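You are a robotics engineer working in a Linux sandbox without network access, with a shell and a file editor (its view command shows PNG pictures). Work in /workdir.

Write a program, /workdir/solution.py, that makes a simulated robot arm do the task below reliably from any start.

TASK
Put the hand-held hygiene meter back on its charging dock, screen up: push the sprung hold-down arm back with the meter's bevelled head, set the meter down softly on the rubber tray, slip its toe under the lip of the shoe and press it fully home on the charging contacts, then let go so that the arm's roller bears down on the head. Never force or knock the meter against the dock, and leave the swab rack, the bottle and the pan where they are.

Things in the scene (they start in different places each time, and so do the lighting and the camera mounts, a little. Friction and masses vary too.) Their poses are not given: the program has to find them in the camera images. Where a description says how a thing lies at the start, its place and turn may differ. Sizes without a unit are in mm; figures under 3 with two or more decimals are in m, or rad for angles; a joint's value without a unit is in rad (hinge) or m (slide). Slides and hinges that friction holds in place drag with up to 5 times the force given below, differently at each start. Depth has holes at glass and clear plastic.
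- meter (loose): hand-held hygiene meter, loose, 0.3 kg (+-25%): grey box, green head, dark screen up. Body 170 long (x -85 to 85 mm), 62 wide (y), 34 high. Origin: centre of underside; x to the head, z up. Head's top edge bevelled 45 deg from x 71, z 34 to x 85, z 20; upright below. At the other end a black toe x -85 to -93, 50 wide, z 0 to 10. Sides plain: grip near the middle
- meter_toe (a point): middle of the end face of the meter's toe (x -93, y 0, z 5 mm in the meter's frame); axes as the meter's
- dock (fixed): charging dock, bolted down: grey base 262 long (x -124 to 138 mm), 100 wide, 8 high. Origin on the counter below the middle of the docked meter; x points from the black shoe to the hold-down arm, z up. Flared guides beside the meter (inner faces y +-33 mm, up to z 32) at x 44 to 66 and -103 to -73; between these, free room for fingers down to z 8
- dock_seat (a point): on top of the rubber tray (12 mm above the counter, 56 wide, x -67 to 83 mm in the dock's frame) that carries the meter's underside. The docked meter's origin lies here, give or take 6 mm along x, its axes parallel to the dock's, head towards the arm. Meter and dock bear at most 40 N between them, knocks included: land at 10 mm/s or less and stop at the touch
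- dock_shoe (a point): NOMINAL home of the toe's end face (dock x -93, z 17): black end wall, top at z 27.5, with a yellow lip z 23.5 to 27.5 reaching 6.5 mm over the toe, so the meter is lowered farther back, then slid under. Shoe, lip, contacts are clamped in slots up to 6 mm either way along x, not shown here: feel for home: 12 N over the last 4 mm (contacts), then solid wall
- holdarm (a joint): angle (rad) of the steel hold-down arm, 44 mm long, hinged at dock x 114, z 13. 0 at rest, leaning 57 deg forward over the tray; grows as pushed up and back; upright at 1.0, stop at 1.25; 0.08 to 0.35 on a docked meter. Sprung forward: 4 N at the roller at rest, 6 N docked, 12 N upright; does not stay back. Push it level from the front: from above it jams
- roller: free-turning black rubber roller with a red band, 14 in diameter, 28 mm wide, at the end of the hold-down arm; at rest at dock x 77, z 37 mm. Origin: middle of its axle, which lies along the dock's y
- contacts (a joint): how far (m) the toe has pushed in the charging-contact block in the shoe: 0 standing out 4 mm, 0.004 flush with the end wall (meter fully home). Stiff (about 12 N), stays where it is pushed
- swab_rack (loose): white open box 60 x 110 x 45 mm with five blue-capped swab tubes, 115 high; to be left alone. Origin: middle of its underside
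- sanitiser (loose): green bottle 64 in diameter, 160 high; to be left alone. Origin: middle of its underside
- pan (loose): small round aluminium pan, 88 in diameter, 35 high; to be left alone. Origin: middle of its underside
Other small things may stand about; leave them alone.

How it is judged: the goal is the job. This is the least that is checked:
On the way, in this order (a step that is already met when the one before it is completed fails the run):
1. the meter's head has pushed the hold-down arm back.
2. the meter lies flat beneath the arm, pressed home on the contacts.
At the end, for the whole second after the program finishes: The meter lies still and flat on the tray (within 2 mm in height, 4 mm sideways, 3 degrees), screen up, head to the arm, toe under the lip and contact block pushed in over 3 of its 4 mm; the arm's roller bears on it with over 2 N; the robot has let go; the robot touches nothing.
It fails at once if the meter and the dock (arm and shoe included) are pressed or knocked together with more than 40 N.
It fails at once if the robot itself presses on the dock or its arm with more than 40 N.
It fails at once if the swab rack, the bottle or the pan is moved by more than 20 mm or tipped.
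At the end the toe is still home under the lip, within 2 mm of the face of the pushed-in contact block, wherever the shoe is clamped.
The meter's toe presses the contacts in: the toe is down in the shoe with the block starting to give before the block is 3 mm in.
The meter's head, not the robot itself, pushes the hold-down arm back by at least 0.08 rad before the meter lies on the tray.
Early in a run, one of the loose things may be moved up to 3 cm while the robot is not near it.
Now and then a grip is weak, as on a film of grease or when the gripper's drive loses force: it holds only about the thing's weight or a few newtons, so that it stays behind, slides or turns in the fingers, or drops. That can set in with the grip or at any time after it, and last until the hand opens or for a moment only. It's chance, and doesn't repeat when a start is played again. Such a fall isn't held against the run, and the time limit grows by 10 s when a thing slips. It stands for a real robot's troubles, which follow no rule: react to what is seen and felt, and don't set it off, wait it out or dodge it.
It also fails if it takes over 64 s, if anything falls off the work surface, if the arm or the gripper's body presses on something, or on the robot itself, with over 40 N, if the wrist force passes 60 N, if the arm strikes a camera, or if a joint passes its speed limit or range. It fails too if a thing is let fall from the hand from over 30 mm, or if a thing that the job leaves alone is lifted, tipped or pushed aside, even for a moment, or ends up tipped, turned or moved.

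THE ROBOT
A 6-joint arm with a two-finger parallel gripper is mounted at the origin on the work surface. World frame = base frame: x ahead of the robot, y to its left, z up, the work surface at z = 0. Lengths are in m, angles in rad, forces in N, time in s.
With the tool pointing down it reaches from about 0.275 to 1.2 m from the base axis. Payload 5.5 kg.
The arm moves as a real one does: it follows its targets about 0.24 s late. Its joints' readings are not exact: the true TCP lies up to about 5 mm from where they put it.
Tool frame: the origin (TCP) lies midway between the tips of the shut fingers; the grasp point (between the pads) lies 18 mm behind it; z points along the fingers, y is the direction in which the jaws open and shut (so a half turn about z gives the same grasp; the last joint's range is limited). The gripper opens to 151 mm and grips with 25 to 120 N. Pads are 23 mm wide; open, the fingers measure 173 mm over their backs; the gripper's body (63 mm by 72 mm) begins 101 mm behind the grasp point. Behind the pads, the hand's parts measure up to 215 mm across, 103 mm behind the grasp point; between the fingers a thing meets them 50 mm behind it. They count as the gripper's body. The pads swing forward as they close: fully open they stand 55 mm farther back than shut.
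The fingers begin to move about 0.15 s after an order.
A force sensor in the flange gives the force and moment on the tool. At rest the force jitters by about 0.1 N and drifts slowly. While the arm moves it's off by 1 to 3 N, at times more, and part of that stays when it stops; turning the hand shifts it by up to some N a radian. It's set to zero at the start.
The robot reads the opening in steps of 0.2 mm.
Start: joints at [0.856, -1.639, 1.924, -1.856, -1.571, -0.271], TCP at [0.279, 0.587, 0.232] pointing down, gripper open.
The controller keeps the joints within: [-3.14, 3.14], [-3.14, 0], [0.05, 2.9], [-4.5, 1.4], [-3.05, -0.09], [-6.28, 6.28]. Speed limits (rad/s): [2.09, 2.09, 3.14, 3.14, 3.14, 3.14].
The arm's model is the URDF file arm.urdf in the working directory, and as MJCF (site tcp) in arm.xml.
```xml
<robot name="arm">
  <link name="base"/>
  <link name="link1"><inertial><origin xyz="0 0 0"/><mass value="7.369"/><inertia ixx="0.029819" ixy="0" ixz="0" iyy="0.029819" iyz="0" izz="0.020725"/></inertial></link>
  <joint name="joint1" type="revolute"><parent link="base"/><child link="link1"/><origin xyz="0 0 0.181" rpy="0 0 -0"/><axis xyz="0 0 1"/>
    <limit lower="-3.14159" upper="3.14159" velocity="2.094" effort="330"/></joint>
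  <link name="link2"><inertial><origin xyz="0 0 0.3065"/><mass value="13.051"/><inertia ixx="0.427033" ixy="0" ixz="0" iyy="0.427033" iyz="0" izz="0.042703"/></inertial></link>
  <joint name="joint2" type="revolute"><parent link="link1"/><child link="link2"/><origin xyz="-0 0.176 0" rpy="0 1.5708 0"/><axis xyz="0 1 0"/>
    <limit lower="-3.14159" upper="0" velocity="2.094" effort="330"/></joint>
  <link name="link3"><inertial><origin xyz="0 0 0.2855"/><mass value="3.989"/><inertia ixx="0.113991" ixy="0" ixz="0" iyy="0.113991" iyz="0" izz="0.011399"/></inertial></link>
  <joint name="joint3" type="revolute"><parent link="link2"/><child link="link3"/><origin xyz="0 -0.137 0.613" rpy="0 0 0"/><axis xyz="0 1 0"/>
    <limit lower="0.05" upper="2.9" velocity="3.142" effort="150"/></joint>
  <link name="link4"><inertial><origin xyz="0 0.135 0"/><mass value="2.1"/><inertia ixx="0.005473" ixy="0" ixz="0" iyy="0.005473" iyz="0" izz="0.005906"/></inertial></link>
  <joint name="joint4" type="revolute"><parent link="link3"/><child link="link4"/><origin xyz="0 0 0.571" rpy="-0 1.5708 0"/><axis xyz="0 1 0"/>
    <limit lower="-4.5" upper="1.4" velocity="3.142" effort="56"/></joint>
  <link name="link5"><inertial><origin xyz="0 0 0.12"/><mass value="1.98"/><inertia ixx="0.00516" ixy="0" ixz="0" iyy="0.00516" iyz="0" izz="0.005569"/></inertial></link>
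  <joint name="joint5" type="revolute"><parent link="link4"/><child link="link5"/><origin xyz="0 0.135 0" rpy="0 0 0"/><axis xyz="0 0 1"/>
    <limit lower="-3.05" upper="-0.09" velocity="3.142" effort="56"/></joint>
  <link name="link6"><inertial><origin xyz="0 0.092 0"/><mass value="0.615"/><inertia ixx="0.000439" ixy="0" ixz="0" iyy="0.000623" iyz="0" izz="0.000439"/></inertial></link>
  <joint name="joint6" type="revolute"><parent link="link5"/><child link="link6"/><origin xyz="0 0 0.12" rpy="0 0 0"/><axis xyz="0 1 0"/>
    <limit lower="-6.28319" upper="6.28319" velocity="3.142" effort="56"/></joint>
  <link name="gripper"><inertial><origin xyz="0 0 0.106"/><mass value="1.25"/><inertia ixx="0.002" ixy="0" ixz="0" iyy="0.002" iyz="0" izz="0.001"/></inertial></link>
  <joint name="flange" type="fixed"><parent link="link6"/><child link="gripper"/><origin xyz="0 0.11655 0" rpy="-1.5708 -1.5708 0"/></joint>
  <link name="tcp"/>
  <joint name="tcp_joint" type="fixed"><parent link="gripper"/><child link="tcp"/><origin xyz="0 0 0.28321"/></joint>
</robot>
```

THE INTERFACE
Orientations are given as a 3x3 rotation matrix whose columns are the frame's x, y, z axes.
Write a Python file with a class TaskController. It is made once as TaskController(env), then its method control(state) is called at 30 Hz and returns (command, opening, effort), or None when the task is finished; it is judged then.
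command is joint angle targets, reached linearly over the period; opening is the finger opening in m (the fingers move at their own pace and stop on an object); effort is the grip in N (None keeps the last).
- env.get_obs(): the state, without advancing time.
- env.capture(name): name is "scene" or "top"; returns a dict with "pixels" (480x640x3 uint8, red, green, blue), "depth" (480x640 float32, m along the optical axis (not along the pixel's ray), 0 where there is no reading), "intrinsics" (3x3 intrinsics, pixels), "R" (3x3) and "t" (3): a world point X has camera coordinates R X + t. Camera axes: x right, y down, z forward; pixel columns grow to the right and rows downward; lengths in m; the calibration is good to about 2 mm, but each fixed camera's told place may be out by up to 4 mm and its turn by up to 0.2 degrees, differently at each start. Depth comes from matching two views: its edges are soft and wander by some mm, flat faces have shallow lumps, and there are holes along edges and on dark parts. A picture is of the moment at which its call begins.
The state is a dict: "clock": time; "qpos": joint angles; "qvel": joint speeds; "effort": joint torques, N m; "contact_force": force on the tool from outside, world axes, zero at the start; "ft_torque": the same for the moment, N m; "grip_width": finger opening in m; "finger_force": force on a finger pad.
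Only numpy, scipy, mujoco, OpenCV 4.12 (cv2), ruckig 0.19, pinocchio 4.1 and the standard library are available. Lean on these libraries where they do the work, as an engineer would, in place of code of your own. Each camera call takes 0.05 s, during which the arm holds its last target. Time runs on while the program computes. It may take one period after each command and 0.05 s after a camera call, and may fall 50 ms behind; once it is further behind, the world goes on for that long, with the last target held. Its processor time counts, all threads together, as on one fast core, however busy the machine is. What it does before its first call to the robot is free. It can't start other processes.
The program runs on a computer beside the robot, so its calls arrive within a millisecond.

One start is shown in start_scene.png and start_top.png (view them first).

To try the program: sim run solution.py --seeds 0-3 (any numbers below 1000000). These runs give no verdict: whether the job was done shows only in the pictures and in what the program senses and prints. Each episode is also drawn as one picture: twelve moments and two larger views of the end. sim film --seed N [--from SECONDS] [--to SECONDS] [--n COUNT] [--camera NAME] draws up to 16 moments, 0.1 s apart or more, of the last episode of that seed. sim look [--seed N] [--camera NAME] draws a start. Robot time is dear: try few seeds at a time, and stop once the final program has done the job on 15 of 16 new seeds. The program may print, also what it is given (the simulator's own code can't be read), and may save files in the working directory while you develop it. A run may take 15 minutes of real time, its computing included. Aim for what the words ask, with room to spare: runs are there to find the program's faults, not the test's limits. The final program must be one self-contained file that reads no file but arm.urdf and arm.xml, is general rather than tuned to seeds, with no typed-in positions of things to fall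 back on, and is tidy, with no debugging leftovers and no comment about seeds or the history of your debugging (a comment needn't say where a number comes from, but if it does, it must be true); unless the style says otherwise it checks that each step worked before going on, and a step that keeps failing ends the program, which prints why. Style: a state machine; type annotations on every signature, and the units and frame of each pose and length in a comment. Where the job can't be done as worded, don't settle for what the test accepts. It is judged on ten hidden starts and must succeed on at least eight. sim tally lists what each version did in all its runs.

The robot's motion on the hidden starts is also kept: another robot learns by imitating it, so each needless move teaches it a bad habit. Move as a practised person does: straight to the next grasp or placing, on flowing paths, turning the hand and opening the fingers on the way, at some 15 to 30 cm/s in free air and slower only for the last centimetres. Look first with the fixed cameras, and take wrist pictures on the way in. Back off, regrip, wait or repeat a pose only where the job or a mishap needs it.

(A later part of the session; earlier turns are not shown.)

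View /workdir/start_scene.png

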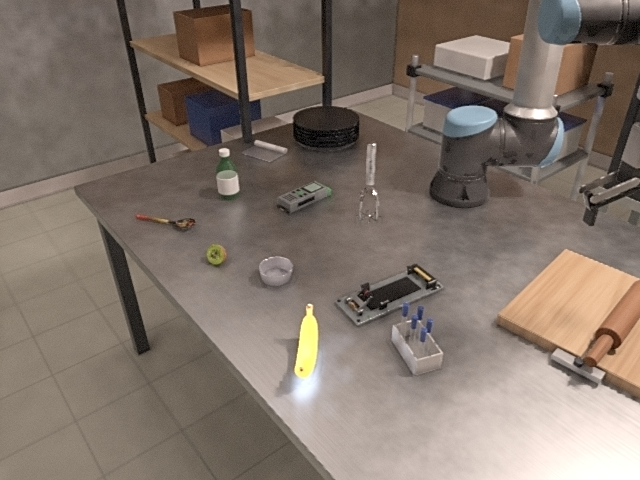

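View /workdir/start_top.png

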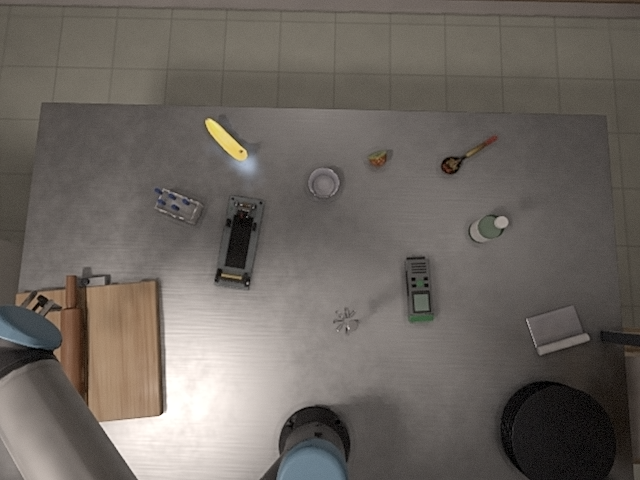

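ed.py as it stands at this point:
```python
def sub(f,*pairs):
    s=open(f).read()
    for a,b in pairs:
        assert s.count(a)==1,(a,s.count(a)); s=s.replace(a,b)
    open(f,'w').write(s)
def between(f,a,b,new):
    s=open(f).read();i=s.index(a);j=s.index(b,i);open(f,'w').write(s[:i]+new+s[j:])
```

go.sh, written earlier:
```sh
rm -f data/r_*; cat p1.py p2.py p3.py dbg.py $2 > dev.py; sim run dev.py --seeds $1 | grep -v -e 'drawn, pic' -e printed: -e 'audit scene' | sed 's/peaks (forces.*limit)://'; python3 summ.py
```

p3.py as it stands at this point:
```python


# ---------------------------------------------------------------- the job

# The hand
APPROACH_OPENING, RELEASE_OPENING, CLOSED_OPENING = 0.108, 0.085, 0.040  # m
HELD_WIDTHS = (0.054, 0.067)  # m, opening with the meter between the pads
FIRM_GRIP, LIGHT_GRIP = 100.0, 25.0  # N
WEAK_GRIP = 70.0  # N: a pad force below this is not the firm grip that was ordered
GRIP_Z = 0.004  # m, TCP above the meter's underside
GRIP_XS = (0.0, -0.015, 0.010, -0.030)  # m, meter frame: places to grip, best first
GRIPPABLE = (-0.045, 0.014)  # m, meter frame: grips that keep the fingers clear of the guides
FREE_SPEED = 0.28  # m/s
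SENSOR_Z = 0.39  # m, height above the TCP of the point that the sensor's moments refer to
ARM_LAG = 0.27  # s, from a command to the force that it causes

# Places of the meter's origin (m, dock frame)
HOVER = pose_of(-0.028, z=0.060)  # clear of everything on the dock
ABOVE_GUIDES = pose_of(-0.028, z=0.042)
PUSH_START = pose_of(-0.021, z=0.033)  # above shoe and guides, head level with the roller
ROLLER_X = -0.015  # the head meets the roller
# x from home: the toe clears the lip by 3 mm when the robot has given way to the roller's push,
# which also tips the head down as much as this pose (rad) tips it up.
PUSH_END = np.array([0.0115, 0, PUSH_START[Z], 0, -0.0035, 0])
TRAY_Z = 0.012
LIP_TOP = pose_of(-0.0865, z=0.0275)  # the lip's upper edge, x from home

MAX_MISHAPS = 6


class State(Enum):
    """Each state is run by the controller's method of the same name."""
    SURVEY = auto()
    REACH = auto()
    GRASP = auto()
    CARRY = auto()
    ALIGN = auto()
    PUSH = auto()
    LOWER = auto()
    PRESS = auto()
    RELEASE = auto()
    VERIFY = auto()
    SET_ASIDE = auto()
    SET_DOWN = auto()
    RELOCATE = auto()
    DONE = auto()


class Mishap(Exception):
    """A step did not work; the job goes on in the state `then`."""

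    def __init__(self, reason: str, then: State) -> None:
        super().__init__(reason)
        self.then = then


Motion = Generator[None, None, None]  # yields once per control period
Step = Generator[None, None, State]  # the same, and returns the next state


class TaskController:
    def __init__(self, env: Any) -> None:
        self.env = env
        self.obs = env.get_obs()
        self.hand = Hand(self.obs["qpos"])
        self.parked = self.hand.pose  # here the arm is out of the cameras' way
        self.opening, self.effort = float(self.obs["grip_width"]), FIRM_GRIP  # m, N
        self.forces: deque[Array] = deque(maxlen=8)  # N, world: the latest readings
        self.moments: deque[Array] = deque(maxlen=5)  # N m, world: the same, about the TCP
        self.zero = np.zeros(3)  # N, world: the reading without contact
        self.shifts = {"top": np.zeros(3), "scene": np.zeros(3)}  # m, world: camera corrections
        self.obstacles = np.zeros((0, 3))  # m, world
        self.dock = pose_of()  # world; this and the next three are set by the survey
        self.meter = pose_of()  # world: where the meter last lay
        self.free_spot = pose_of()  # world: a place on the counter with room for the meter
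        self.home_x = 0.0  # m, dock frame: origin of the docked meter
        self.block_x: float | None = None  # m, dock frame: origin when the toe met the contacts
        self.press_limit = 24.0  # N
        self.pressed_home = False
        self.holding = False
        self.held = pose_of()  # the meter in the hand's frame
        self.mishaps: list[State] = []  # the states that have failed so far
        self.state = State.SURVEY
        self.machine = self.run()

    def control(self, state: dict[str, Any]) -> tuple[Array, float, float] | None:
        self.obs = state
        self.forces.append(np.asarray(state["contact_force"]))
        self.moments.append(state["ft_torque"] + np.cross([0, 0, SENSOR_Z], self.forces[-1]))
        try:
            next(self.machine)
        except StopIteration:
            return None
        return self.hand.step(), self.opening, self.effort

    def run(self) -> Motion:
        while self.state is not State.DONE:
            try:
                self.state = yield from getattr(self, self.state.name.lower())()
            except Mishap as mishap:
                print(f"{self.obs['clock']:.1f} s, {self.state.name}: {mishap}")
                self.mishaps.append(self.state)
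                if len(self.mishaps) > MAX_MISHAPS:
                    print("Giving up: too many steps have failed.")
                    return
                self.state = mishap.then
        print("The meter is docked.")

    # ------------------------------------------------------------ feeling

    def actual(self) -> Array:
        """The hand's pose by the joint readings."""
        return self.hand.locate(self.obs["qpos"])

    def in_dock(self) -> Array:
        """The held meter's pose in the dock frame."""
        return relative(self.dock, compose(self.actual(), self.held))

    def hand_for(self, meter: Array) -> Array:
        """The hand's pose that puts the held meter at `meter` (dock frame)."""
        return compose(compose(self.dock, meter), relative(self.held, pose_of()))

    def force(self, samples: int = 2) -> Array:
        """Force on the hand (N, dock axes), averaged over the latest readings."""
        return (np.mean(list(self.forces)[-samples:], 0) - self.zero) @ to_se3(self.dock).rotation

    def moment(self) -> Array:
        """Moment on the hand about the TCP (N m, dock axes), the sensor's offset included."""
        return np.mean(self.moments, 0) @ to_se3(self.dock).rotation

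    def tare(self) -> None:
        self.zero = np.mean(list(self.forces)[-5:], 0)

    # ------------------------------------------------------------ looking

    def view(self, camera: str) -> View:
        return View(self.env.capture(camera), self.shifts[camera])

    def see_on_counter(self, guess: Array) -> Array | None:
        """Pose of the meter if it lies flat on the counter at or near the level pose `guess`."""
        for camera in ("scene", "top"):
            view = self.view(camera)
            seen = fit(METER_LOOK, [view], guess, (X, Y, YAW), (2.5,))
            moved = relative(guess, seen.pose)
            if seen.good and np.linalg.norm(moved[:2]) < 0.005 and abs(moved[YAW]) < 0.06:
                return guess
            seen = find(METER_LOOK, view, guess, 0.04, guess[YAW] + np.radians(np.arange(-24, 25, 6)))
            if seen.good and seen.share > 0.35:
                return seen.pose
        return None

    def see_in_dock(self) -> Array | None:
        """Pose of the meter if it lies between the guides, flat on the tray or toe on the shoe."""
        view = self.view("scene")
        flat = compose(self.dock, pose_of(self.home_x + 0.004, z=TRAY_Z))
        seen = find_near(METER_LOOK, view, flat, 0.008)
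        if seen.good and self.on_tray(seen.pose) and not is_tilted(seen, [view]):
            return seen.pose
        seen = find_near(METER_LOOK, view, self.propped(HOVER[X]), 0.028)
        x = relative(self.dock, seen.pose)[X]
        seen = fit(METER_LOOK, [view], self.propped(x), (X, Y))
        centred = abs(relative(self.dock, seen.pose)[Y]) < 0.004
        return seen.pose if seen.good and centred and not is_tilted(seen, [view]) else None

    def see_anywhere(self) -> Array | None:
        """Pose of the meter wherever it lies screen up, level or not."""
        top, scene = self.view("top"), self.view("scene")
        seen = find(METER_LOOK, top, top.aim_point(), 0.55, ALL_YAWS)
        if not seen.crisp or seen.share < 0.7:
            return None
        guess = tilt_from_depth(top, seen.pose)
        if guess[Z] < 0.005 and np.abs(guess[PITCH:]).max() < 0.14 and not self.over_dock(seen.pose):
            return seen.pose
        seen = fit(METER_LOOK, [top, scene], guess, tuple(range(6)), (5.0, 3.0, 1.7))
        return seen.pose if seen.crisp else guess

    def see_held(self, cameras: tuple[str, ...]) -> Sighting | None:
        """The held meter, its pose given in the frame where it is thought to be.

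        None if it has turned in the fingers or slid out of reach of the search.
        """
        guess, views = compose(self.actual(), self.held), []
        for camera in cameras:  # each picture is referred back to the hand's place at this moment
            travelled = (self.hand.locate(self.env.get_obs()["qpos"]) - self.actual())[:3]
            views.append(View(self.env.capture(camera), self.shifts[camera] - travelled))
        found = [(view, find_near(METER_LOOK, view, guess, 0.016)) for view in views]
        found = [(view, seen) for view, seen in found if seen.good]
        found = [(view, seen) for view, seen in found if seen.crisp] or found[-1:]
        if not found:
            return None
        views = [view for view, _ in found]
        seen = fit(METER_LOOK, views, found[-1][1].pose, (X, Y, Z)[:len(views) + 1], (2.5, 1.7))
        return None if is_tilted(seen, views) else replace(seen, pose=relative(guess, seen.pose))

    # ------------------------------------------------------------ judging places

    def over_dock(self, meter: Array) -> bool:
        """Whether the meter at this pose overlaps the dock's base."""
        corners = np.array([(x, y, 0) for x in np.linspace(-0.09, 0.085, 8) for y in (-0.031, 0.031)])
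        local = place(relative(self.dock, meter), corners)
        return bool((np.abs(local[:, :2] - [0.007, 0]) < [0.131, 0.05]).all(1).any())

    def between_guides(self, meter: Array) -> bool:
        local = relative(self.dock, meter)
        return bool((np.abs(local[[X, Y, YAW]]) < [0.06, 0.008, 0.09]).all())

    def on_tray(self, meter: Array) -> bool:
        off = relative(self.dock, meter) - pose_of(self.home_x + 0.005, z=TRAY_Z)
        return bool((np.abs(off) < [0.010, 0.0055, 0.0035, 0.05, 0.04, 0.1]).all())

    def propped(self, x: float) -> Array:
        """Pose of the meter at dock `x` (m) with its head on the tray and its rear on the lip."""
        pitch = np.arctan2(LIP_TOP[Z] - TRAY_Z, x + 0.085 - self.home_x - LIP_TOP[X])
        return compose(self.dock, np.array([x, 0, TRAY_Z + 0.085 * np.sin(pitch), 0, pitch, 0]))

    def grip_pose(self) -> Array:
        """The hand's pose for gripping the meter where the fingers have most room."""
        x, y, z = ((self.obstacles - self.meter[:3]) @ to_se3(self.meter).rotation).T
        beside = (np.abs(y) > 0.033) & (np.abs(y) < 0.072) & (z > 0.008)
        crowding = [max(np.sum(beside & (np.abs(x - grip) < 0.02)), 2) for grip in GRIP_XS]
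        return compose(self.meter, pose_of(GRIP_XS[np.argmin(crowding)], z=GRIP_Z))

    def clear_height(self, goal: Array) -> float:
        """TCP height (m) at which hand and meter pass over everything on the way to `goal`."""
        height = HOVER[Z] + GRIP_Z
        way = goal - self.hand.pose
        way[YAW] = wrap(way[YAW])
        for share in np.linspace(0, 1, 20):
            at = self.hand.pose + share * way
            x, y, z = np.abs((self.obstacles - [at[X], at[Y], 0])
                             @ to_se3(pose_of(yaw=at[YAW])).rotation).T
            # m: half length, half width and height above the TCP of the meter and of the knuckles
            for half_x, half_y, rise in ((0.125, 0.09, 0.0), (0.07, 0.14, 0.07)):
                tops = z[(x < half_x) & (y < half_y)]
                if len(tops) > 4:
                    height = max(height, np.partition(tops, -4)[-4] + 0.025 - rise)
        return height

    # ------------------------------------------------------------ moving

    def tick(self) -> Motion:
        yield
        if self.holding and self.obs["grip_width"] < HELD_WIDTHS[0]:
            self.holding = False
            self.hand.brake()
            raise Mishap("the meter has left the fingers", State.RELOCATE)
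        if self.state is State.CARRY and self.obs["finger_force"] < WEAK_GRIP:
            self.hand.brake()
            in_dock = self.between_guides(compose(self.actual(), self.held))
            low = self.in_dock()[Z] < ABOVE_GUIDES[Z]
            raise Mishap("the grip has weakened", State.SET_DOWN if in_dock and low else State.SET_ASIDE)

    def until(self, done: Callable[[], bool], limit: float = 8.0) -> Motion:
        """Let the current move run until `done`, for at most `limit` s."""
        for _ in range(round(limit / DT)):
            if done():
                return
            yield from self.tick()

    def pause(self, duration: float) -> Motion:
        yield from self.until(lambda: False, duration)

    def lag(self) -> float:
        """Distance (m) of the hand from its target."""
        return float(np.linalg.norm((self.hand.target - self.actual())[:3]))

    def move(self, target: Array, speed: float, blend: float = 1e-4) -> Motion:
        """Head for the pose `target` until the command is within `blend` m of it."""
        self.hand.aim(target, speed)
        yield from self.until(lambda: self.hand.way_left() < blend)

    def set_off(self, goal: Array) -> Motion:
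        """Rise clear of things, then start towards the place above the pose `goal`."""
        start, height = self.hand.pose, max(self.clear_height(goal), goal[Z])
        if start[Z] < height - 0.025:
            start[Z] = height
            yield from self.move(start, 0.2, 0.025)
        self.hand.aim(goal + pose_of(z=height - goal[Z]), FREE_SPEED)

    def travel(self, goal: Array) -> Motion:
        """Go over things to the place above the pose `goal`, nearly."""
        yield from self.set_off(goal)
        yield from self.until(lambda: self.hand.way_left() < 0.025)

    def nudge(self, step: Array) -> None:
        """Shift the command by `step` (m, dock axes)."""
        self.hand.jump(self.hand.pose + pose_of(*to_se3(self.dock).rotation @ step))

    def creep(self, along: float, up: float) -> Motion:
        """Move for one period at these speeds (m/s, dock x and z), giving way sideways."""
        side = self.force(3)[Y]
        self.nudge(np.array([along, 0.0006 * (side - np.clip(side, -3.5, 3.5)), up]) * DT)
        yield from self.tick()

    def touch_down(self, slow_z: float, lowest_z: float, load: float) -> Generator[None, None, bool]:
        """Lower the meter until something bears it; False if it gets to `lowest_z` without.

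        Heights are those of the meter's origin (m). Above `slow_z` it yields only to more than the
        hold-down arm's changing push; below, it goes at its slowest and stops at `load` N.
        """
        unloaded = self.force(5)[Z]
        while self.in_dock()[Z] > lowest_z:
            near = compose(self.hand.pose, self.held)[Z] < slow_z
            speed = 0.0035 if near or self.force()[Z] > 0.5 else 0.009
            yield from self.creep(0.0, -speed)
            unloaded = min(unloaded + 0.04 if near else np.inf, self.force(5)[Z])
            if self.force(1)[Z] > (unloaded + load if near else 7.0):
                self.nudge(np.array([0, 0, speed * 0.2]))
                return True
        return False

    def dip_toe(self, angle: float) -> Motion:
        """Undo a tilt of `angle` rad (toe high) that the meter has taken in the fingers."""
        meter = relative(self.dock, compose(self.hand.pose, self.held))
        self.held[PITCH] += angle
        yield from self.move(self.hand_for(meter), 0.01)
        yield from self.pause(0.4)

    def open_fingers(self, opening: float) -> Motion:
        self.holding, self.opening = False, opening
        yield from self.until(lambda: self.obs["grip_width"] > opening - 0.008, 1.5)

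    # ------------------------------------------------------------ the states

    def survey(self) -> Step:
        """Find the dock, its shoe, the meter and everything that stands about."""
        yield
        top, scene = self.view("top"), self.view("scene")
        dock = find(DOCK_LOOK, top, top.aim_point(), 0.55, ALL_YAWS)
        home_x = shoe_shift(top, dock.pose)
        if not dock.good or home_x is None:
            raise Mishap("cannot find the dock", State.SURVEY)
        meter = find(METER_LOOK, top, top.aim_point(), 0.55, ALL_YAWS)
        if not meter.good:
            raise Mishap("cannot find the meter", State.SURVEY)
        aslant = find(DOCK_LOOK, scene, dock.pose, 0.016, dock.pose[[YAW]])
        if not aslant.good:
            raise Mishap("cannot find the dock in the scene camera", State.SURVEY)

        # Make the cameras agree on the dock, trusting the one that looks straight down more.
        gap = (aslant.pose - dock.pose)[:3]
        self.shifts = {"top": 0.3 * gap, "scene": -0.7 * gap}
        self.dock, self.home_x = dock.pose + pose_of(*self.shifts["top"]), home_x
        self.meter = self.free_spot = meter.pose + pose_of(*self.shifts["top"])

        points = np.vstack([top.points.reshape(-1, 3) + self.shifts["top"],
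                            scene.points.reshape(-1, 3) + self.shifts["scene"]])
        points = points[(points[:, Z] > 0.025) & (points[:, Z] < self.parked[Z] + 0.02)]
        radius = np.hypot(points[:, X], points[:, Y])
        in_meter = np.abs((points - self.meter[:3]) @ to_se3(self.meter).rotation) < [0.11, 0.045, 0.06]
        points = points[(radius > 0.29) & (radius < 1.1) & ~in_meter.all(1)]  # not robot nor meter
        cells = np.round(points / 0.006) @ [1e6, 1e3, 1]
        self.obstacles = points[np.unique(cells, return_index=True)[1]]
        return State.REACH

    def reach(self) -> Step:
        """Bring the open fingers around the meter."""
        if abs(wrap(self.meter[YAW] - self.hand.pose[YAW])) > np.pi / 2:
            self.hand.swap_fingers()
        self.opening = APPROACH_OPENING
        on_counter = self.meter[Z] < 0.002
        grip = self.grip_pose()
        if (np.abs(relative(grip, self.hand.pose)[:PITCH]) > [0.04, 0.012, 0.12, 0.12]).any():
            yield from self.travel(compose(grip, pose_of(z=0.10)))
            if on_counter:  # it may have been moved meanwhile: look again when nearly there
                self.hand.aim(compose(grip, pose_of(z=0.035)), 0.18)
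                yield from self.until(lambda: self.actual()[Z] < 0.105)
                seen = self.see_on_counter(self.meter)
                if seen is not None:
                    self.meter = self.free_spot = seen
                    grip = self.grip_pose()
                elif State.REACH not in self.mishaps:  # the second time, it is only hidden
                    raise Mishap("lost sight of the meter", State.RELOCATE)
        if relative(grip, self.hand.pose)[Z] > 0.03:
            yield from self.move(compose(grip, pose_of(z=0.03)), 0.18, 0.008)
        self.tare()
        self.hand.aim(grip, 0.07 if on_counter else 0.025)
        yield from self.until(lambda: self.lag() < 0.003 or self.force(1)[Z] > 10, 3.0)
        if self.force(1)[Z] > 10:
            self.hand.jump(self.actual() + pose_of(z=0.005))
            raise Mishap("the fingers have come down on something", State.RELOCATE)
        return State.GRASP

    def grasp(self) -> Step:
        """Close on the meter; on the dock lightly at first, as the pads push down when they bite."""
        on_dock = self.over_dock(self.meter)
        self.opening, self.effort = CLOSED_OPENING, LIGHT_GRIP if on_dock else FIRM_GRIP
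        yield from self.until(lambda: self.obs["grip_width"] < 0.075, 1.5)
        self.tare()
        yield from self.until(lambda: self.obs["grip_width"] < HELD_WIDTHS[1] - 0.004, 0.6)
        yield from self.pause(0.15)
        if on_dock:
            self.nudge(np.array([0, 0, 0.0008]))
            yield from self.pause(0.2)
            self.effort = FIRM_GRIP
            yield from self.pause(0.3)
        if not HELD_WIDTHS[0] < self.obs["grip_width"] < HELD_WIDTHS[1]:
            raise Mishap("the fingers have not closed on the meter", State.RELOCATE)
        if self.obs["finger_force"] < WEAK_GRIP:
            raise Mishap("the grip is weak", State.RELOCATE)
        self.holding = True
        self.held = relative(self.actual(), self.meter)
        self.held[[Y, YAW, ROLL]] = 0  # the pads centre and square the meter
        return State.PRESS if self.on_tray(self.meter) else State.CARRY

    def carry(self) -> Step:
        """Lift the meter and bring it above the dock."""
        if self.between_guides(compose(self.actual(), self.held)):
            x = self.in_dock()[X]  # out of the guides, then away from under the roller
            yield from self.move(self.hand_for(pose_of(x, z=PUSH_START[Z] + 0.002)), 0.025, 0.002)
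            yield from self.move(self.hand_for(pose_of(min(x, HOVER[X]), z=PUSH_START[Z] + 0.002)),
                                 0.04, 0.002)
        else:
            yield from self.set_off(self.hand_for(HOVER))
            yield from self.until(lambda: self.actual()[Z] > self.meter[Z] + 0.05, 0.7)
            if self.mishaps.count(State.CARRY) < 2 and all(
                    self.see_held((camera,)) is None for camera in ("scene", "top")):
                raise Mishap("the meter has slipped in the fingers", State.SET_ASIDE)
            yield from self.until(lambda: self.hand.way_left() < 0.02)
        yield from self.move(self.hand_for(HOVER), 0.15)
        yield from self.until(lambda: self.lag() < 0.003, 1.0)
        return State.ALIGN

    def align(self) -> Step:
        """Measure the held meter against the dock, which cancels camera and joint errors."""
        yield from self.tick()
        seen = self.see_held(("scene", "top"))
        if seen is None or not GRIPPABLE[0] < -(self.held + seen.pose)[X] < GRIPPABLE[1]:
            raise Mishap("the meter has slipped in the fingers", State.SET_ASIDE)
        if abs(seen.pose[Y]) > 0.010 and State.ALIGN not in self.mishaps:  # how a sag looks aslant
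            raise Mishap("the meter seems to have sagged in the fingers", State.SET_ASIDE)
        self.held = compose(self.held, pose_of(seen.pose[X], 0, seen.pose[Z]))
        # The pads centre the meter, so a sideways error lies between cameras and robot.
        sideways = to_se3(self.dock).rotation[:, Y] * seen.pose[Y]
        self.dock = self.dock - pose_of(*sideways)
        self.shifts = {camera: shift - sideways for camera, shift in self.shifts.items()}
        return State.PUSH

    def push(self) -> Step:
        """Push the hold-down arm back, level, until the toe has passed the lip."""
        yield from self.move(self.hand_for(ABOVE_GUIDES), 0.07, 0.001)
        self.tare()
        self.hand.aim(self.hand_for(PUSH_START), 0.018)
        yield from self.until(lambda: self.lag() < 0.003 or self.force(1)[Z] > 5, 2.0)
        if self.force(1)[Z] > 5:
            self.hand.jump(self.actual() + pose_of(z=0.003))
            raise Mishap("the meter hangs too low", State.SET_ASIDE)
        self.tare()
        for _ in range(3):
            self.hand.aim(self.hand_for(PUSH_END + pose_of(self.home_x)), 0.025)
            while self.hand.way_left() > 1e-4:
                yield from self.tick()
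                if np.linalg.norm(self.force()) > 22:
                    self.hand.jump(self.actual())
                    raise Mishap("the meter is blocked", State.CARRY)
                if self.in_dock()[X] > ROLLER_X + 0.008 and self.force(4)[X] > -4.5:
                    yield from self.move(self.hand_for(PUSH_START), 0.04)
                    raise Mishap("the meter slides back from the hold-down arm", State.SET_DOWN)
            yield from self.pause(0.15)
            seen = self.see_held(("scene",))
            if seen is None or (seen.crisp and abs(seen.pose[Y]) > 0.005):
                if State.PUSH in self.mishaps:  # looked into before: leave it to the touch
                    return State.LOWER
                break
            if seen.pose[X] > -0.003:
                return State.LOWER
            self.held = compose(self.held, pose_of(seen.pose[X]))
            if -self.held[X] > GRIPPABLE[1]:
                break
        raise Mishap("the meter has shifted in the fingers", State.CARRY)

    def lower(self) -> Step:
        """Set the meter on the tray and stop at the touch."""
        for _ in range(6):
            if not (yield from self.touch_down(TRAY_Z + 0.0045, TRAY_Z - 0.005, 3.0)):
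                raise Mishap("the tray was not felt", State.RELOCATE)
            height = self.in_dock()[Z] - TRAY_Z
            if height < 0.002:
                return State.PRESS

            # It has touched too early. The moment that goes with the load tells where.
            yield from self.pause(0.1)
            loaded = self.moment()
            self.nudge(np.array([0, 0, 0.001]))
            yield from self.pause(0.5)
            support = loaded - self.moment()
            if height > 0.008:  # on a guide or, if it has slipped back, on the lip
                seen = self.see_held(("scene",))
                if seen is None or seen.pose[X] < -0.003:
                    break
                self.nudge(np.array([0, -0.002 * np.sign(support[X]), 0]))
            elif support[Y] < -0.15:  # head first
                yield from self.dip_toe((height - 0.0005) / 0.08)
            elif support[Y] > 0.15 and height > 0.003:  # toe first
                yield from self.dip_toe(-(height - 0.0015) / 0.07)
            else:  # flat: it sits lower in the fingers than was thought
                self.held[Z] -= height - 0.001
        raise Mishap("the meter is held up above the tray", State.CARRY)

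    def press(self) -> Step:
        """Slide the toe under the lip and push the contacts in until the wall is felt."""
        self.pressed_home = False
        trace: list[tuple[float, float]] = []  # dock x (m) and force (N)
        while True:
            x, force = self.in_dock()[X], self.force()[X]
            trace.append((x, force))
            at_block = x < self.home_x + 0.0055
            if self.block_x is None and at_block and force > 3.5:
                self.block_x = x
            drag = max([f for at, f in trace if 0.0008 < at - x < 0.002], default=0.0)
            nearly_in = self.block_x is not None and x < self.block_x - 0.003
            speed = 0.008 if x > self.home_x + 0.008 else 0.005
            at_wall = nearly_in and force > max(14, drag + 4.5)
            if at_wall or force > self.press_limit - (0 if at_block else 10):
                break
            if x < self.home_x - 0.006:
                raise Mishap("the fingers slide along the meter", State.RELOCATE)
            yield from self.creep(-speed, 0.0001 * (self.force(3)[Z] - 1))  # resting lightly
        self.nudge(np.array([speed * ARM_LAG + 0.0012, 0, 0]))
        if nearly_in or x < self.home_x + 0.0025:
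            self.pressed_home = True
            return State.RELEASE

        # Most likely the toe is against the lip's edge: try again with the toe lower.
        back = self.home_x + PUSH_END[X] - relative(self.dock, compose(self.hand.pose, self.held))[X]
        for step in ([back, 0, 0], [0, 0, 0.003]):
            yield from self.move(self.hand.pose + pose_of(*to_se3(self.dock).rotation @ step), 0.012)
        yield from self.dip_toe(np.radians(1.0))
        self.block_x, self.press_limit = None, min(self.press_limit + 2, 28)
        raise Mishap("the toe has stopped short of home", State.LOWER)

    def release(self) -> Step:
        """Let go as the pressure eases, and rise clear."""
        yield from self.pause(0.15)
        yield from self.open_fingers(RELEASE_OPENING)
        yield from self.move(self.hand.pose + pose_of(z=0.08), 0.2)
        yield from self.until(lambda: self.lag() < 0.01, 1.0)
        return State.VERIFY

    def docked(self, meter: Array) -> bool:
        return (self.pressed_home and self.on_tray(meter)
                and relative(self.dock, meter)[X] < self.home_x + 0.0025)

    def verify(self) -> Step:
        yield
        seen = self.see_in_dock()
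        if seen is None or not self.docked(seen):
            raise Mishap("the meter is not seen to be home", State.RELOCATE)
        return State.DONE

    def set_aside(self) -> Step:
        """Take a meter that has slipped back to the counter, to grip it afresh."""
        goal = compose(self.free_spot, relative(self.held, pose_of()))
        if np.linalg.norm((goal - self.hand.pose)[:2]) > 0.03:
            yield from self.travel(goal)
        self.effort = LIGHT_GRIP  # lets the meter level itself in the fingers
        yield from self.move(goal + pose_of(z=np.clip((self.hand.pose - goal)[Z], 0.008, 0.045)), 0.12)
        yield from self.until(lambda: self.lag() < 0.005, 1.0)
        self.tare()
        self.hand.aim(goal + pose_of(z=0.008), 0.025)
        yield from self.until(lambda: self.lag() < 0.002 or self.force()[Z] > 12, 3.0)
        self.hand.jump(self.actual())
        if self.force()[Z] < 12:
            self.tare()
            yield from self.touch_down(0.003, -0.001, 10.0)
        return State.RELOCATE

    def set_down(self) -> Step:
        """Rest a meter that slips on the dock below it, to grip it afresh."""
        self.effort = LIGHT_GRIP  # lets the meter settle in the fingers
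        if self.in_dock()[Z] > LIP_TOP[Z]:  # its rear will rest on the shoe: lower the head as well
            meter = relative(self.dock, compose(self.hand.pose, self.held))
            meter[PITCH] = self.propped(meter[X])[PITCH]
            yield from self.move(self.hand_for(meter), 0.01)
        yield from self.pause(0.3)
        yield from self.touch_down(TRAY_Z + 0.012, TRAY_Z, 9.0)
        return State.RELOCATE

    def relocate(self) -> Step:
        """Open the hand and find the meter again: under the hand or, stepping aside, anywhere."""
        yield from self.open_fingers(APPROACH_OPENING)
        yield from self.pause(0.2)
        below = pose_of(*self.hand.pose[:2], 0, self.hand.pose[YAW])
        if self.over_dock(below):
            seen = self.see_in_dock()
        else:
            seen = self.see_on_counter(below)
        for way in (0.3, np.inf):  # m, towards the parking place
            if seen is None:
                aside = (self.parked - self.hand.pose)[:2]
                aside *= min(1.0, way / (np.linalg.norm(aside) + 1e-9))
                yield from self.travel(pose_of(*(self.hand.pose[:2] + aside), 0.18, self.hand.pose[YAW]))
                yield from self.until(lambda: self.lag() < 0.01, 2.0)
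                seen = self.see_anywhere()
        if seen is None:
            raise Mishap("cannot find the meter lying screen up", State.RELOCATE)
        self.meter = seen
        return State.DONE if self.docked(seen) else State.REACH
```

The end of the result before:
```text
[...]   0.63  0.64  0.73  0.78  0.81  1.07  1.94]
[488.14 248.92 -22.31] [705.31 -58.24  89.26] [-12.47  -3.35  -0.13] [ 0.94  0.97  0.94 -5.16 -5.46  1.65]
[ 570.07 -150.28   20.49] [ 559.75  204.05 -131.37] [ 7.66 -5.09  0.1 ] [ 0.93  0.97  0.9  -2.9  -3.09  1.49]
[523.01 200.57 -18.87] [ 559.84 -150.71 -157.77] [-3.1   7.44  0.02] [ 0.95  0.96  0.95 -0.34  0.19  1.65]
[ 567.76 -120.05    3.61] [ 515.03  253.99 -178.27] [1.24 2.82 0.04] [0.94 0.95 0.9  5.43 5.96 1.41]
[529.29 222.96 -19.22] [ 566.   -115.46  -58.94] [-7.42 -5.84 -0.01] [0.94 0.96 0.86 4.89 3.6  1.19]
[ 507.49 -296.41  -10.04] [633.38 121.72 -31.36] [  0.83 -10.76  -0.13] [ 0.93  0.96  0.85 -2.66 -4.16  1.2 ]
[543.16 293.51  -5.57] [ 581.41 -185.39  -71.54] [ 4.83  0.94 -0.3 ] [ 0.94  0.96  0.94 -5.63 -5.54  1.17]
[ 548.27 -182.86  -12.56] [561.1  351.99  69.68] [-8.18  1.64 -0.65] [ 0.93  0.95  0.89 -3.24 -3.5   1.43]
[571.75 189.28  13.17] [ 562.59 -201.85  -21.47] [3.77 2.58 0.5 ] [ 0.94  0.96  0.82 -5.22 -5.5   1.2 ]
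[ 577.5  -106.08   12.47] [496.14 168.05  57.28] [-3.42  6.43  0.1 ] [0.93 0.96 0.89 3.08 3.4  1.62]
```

```bash
cd /workdir; python3 - <<'E'
from ed import *
between('p3.py','            x = self.in_dock()[X]  # out','        else:\n            yield from self.set_off','''            x, _, z = self.in_dock()[:3]  # out of the guides, then away from under the roller
            z = max(z, PUSH_START[Z]) + 0.002
            yield from self.move(self.hand_for(pose_of(x, z=z)), 0.025, 0.002)
            yield from self.move(self.hand_for(pose_of(min(x, HOVER[X]), z=z)), 0.04, 0.002)
''')
E
sh go.sh 11-16
```

```text
seed 11: ran (24.48 s, 0.83 s of it while the program computed)
   {'wrist_N': 22.28, 'joint_speed': 0.68}
    SURVEY 0.0; REACH 0.0; /workdir/data/r_438_206.pkl home_x -4.0
    GRASP 5.0; CARRY 5.6; ALIGN 8.3; PUSH 8.4; LOWER 11.2; PRESS 14.1; RELEASE 16.7; VERIFY 17.9; 18.0 s, VERIFY: the meter is not seen to be home
    RELOCATE 18.0; The meter is docked.
    END 20.7
    DONE 20.7;  audit top [ 0.15  0.28  0.   -0.16  0.    0.  ] 0.96 1.00
     audit both [ 0.05  0.44 -0.71 -0.08  0.21  0.1 ] 0.69 1.00
seed 12: ran (22.45 s, 0.62 s of it while the program computed)
   {'wrist_N': 19.37, 'joint_speed': 0.26}
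    SURVEY 0.0; REACH 0.0; /workdir/data/r_476_-323.pkl home_x 5.5
    GRASP 4.1; CARRY 4.7; ALIGN 8.7; PUSH 8.7; LOWER 11.8; PRESS 14.4; RELEASE 17.1; VERIFY 18.4; The meter is docked.
    END 18.4
    DONE 18.4;  audit top [-0.44 -1.42  0.    0.07 -0.    0.  ] 0.89 0.97
     audit both [-0.88 -1.93  0.58  0.14 -0.11 -1.49] 0.86 0.97
seed 13: ran (21.04 s, 0.84 s of it while the program computed)
   {'wrist_N': 19.66, 'joint_speed': 0.26}
    SURVEY 0.0; REACH 0.0; /workdir/data/r_544_-160.pkl home_x 3.0
    GRASP 4.1; CARRY 4.7; ALIGN 7.3; PUSH 7.3; LOWER 10.3; PRESS 13.2; RELEASE 15.7; VERIFY 16.9; The meter is docked.
    END 17.0
    DONE 17.0;  audit top [ 0.11 -0.05  0.   -0.4   0.    0.  ] 0.96 1.00
     audit both [ 0.16 -0.35  0.16 -0.37 -0.35 -0.6 ] 0.93 1.00
seed 14: ran (20.72 s, 0.56 s of it while the program computed)
   {'wrist_N': 17.81, 'joint_speed': 0.39}
    SURVEY 0.0; REACH 0.0; /workdir/data/r_492_-129.pkl home_x 4.7
    GRASP 4.5; CARRY 5.1; ALIGN 7.4; PUSH 7.4; LOWER 10.4; PRESS 13.2; RELEASE 15.4; VERIFY 16.7; The meter is docked.
    END 16.7
    DONE 16.7;  audit top [-0.26  0.86  0.   -0.18  0.    0.  ] 0.97 0.98
     audit both [-0.16  1.04  0.07 -0.23 -0.12  0.36] 0.92 0.98
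seed 15: ran (22.62 s, 0.39 s of it while the program computed)
   {'wrist_N': 20.82, 'joint_speed': 0.31}
    SURVEY 0.0; REACH 0.0; /workdir/data/r_474_186.pkl home_x 5.2
    GRASP 5.7; CARRY 6.3; ALIGN 8.9; PUSH 9.0; LOWER 12.0; PRESS 14.7; RELEASE 17.4; VERIFY 18.6; The meter is docked.
    END 18.7
    DONE 18.7;  audit top [-0.37 -0.43  0.   -0.07  0.    0.  ] 0.94 1.00
     audit both [-0.21 -0.39 -0.27 -0.15 -0.18  0.02] 0.93 1.00
seed 16: ran (20.72 s, 0.39 s of it while the program computed)
   {'wrist_N': 18.88, 'joint_speed': 0.25}
    SURVEY 0.0; REACH 0.0; /workdir/data/r_526_-216.pkl home_x -2.3
    GRASP 4.2; CARRY 4.8; ALIGN 7.4; PUSH 7.4; LOWER 10.1; PRESS 13.1; RELEASE 15.4; VERIFY 16.7; The meter is docked.
    END 16.7
    DONE 16.7;  audit top [-0.16 -1.25  0.   -0.22  0.    0.  ] 0.95 1.00
     audit both [-0.01 -1.09 -0.37 -0.18 -0.07  0.47] 0.89 1.00
6 run
r_492_-129  h  4.7 al 1 [0.] pushY 0.7 0.80 roll -13.5 landx 9.6 z 13.1 Fy 4.3 Fland 14 plat 9.3 wall 17.7 @0.7
r_544_-160  h  3.0 al 1 [0.] pushY 0.5 0.87 roll -14.6 landx 9.4 z 12.6 Fy 3.5 Fland 11 plat 7.6 wall 16.1 @-0.2
r_476_-323  h  5.5 al 1 [0.] pushY 0.3 0.72 roll -15.3 landx 8.8 z 13.2 Fy 4.6 Fland 8 plat 8.1 wall 15.6 @-1.5
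r_438_206   h -4.0 al 1 [0.] pushY 0.7 0.95 roll -15.1 landx 10.0 z 12.8 Fy 1.6 Fland 6 plat 9.3 wall 16.0 @-0.5
r_526_-216  h -2.3 al 1 [0.] pushY -0.2 0.75 roll -13.5 landx 10.2 z 12.8 Fy 3.5 Fland 13 plat 9.0 wall 16.2 @0.5
r_474_186   h  5.2 al 2 [-0.7] pushY 0.5 0.92 roll -14.3 landx 8.6 z 12.7 Fy 1.4 Fland 7 plat 8.3 wall 15.7 @-0.5
```

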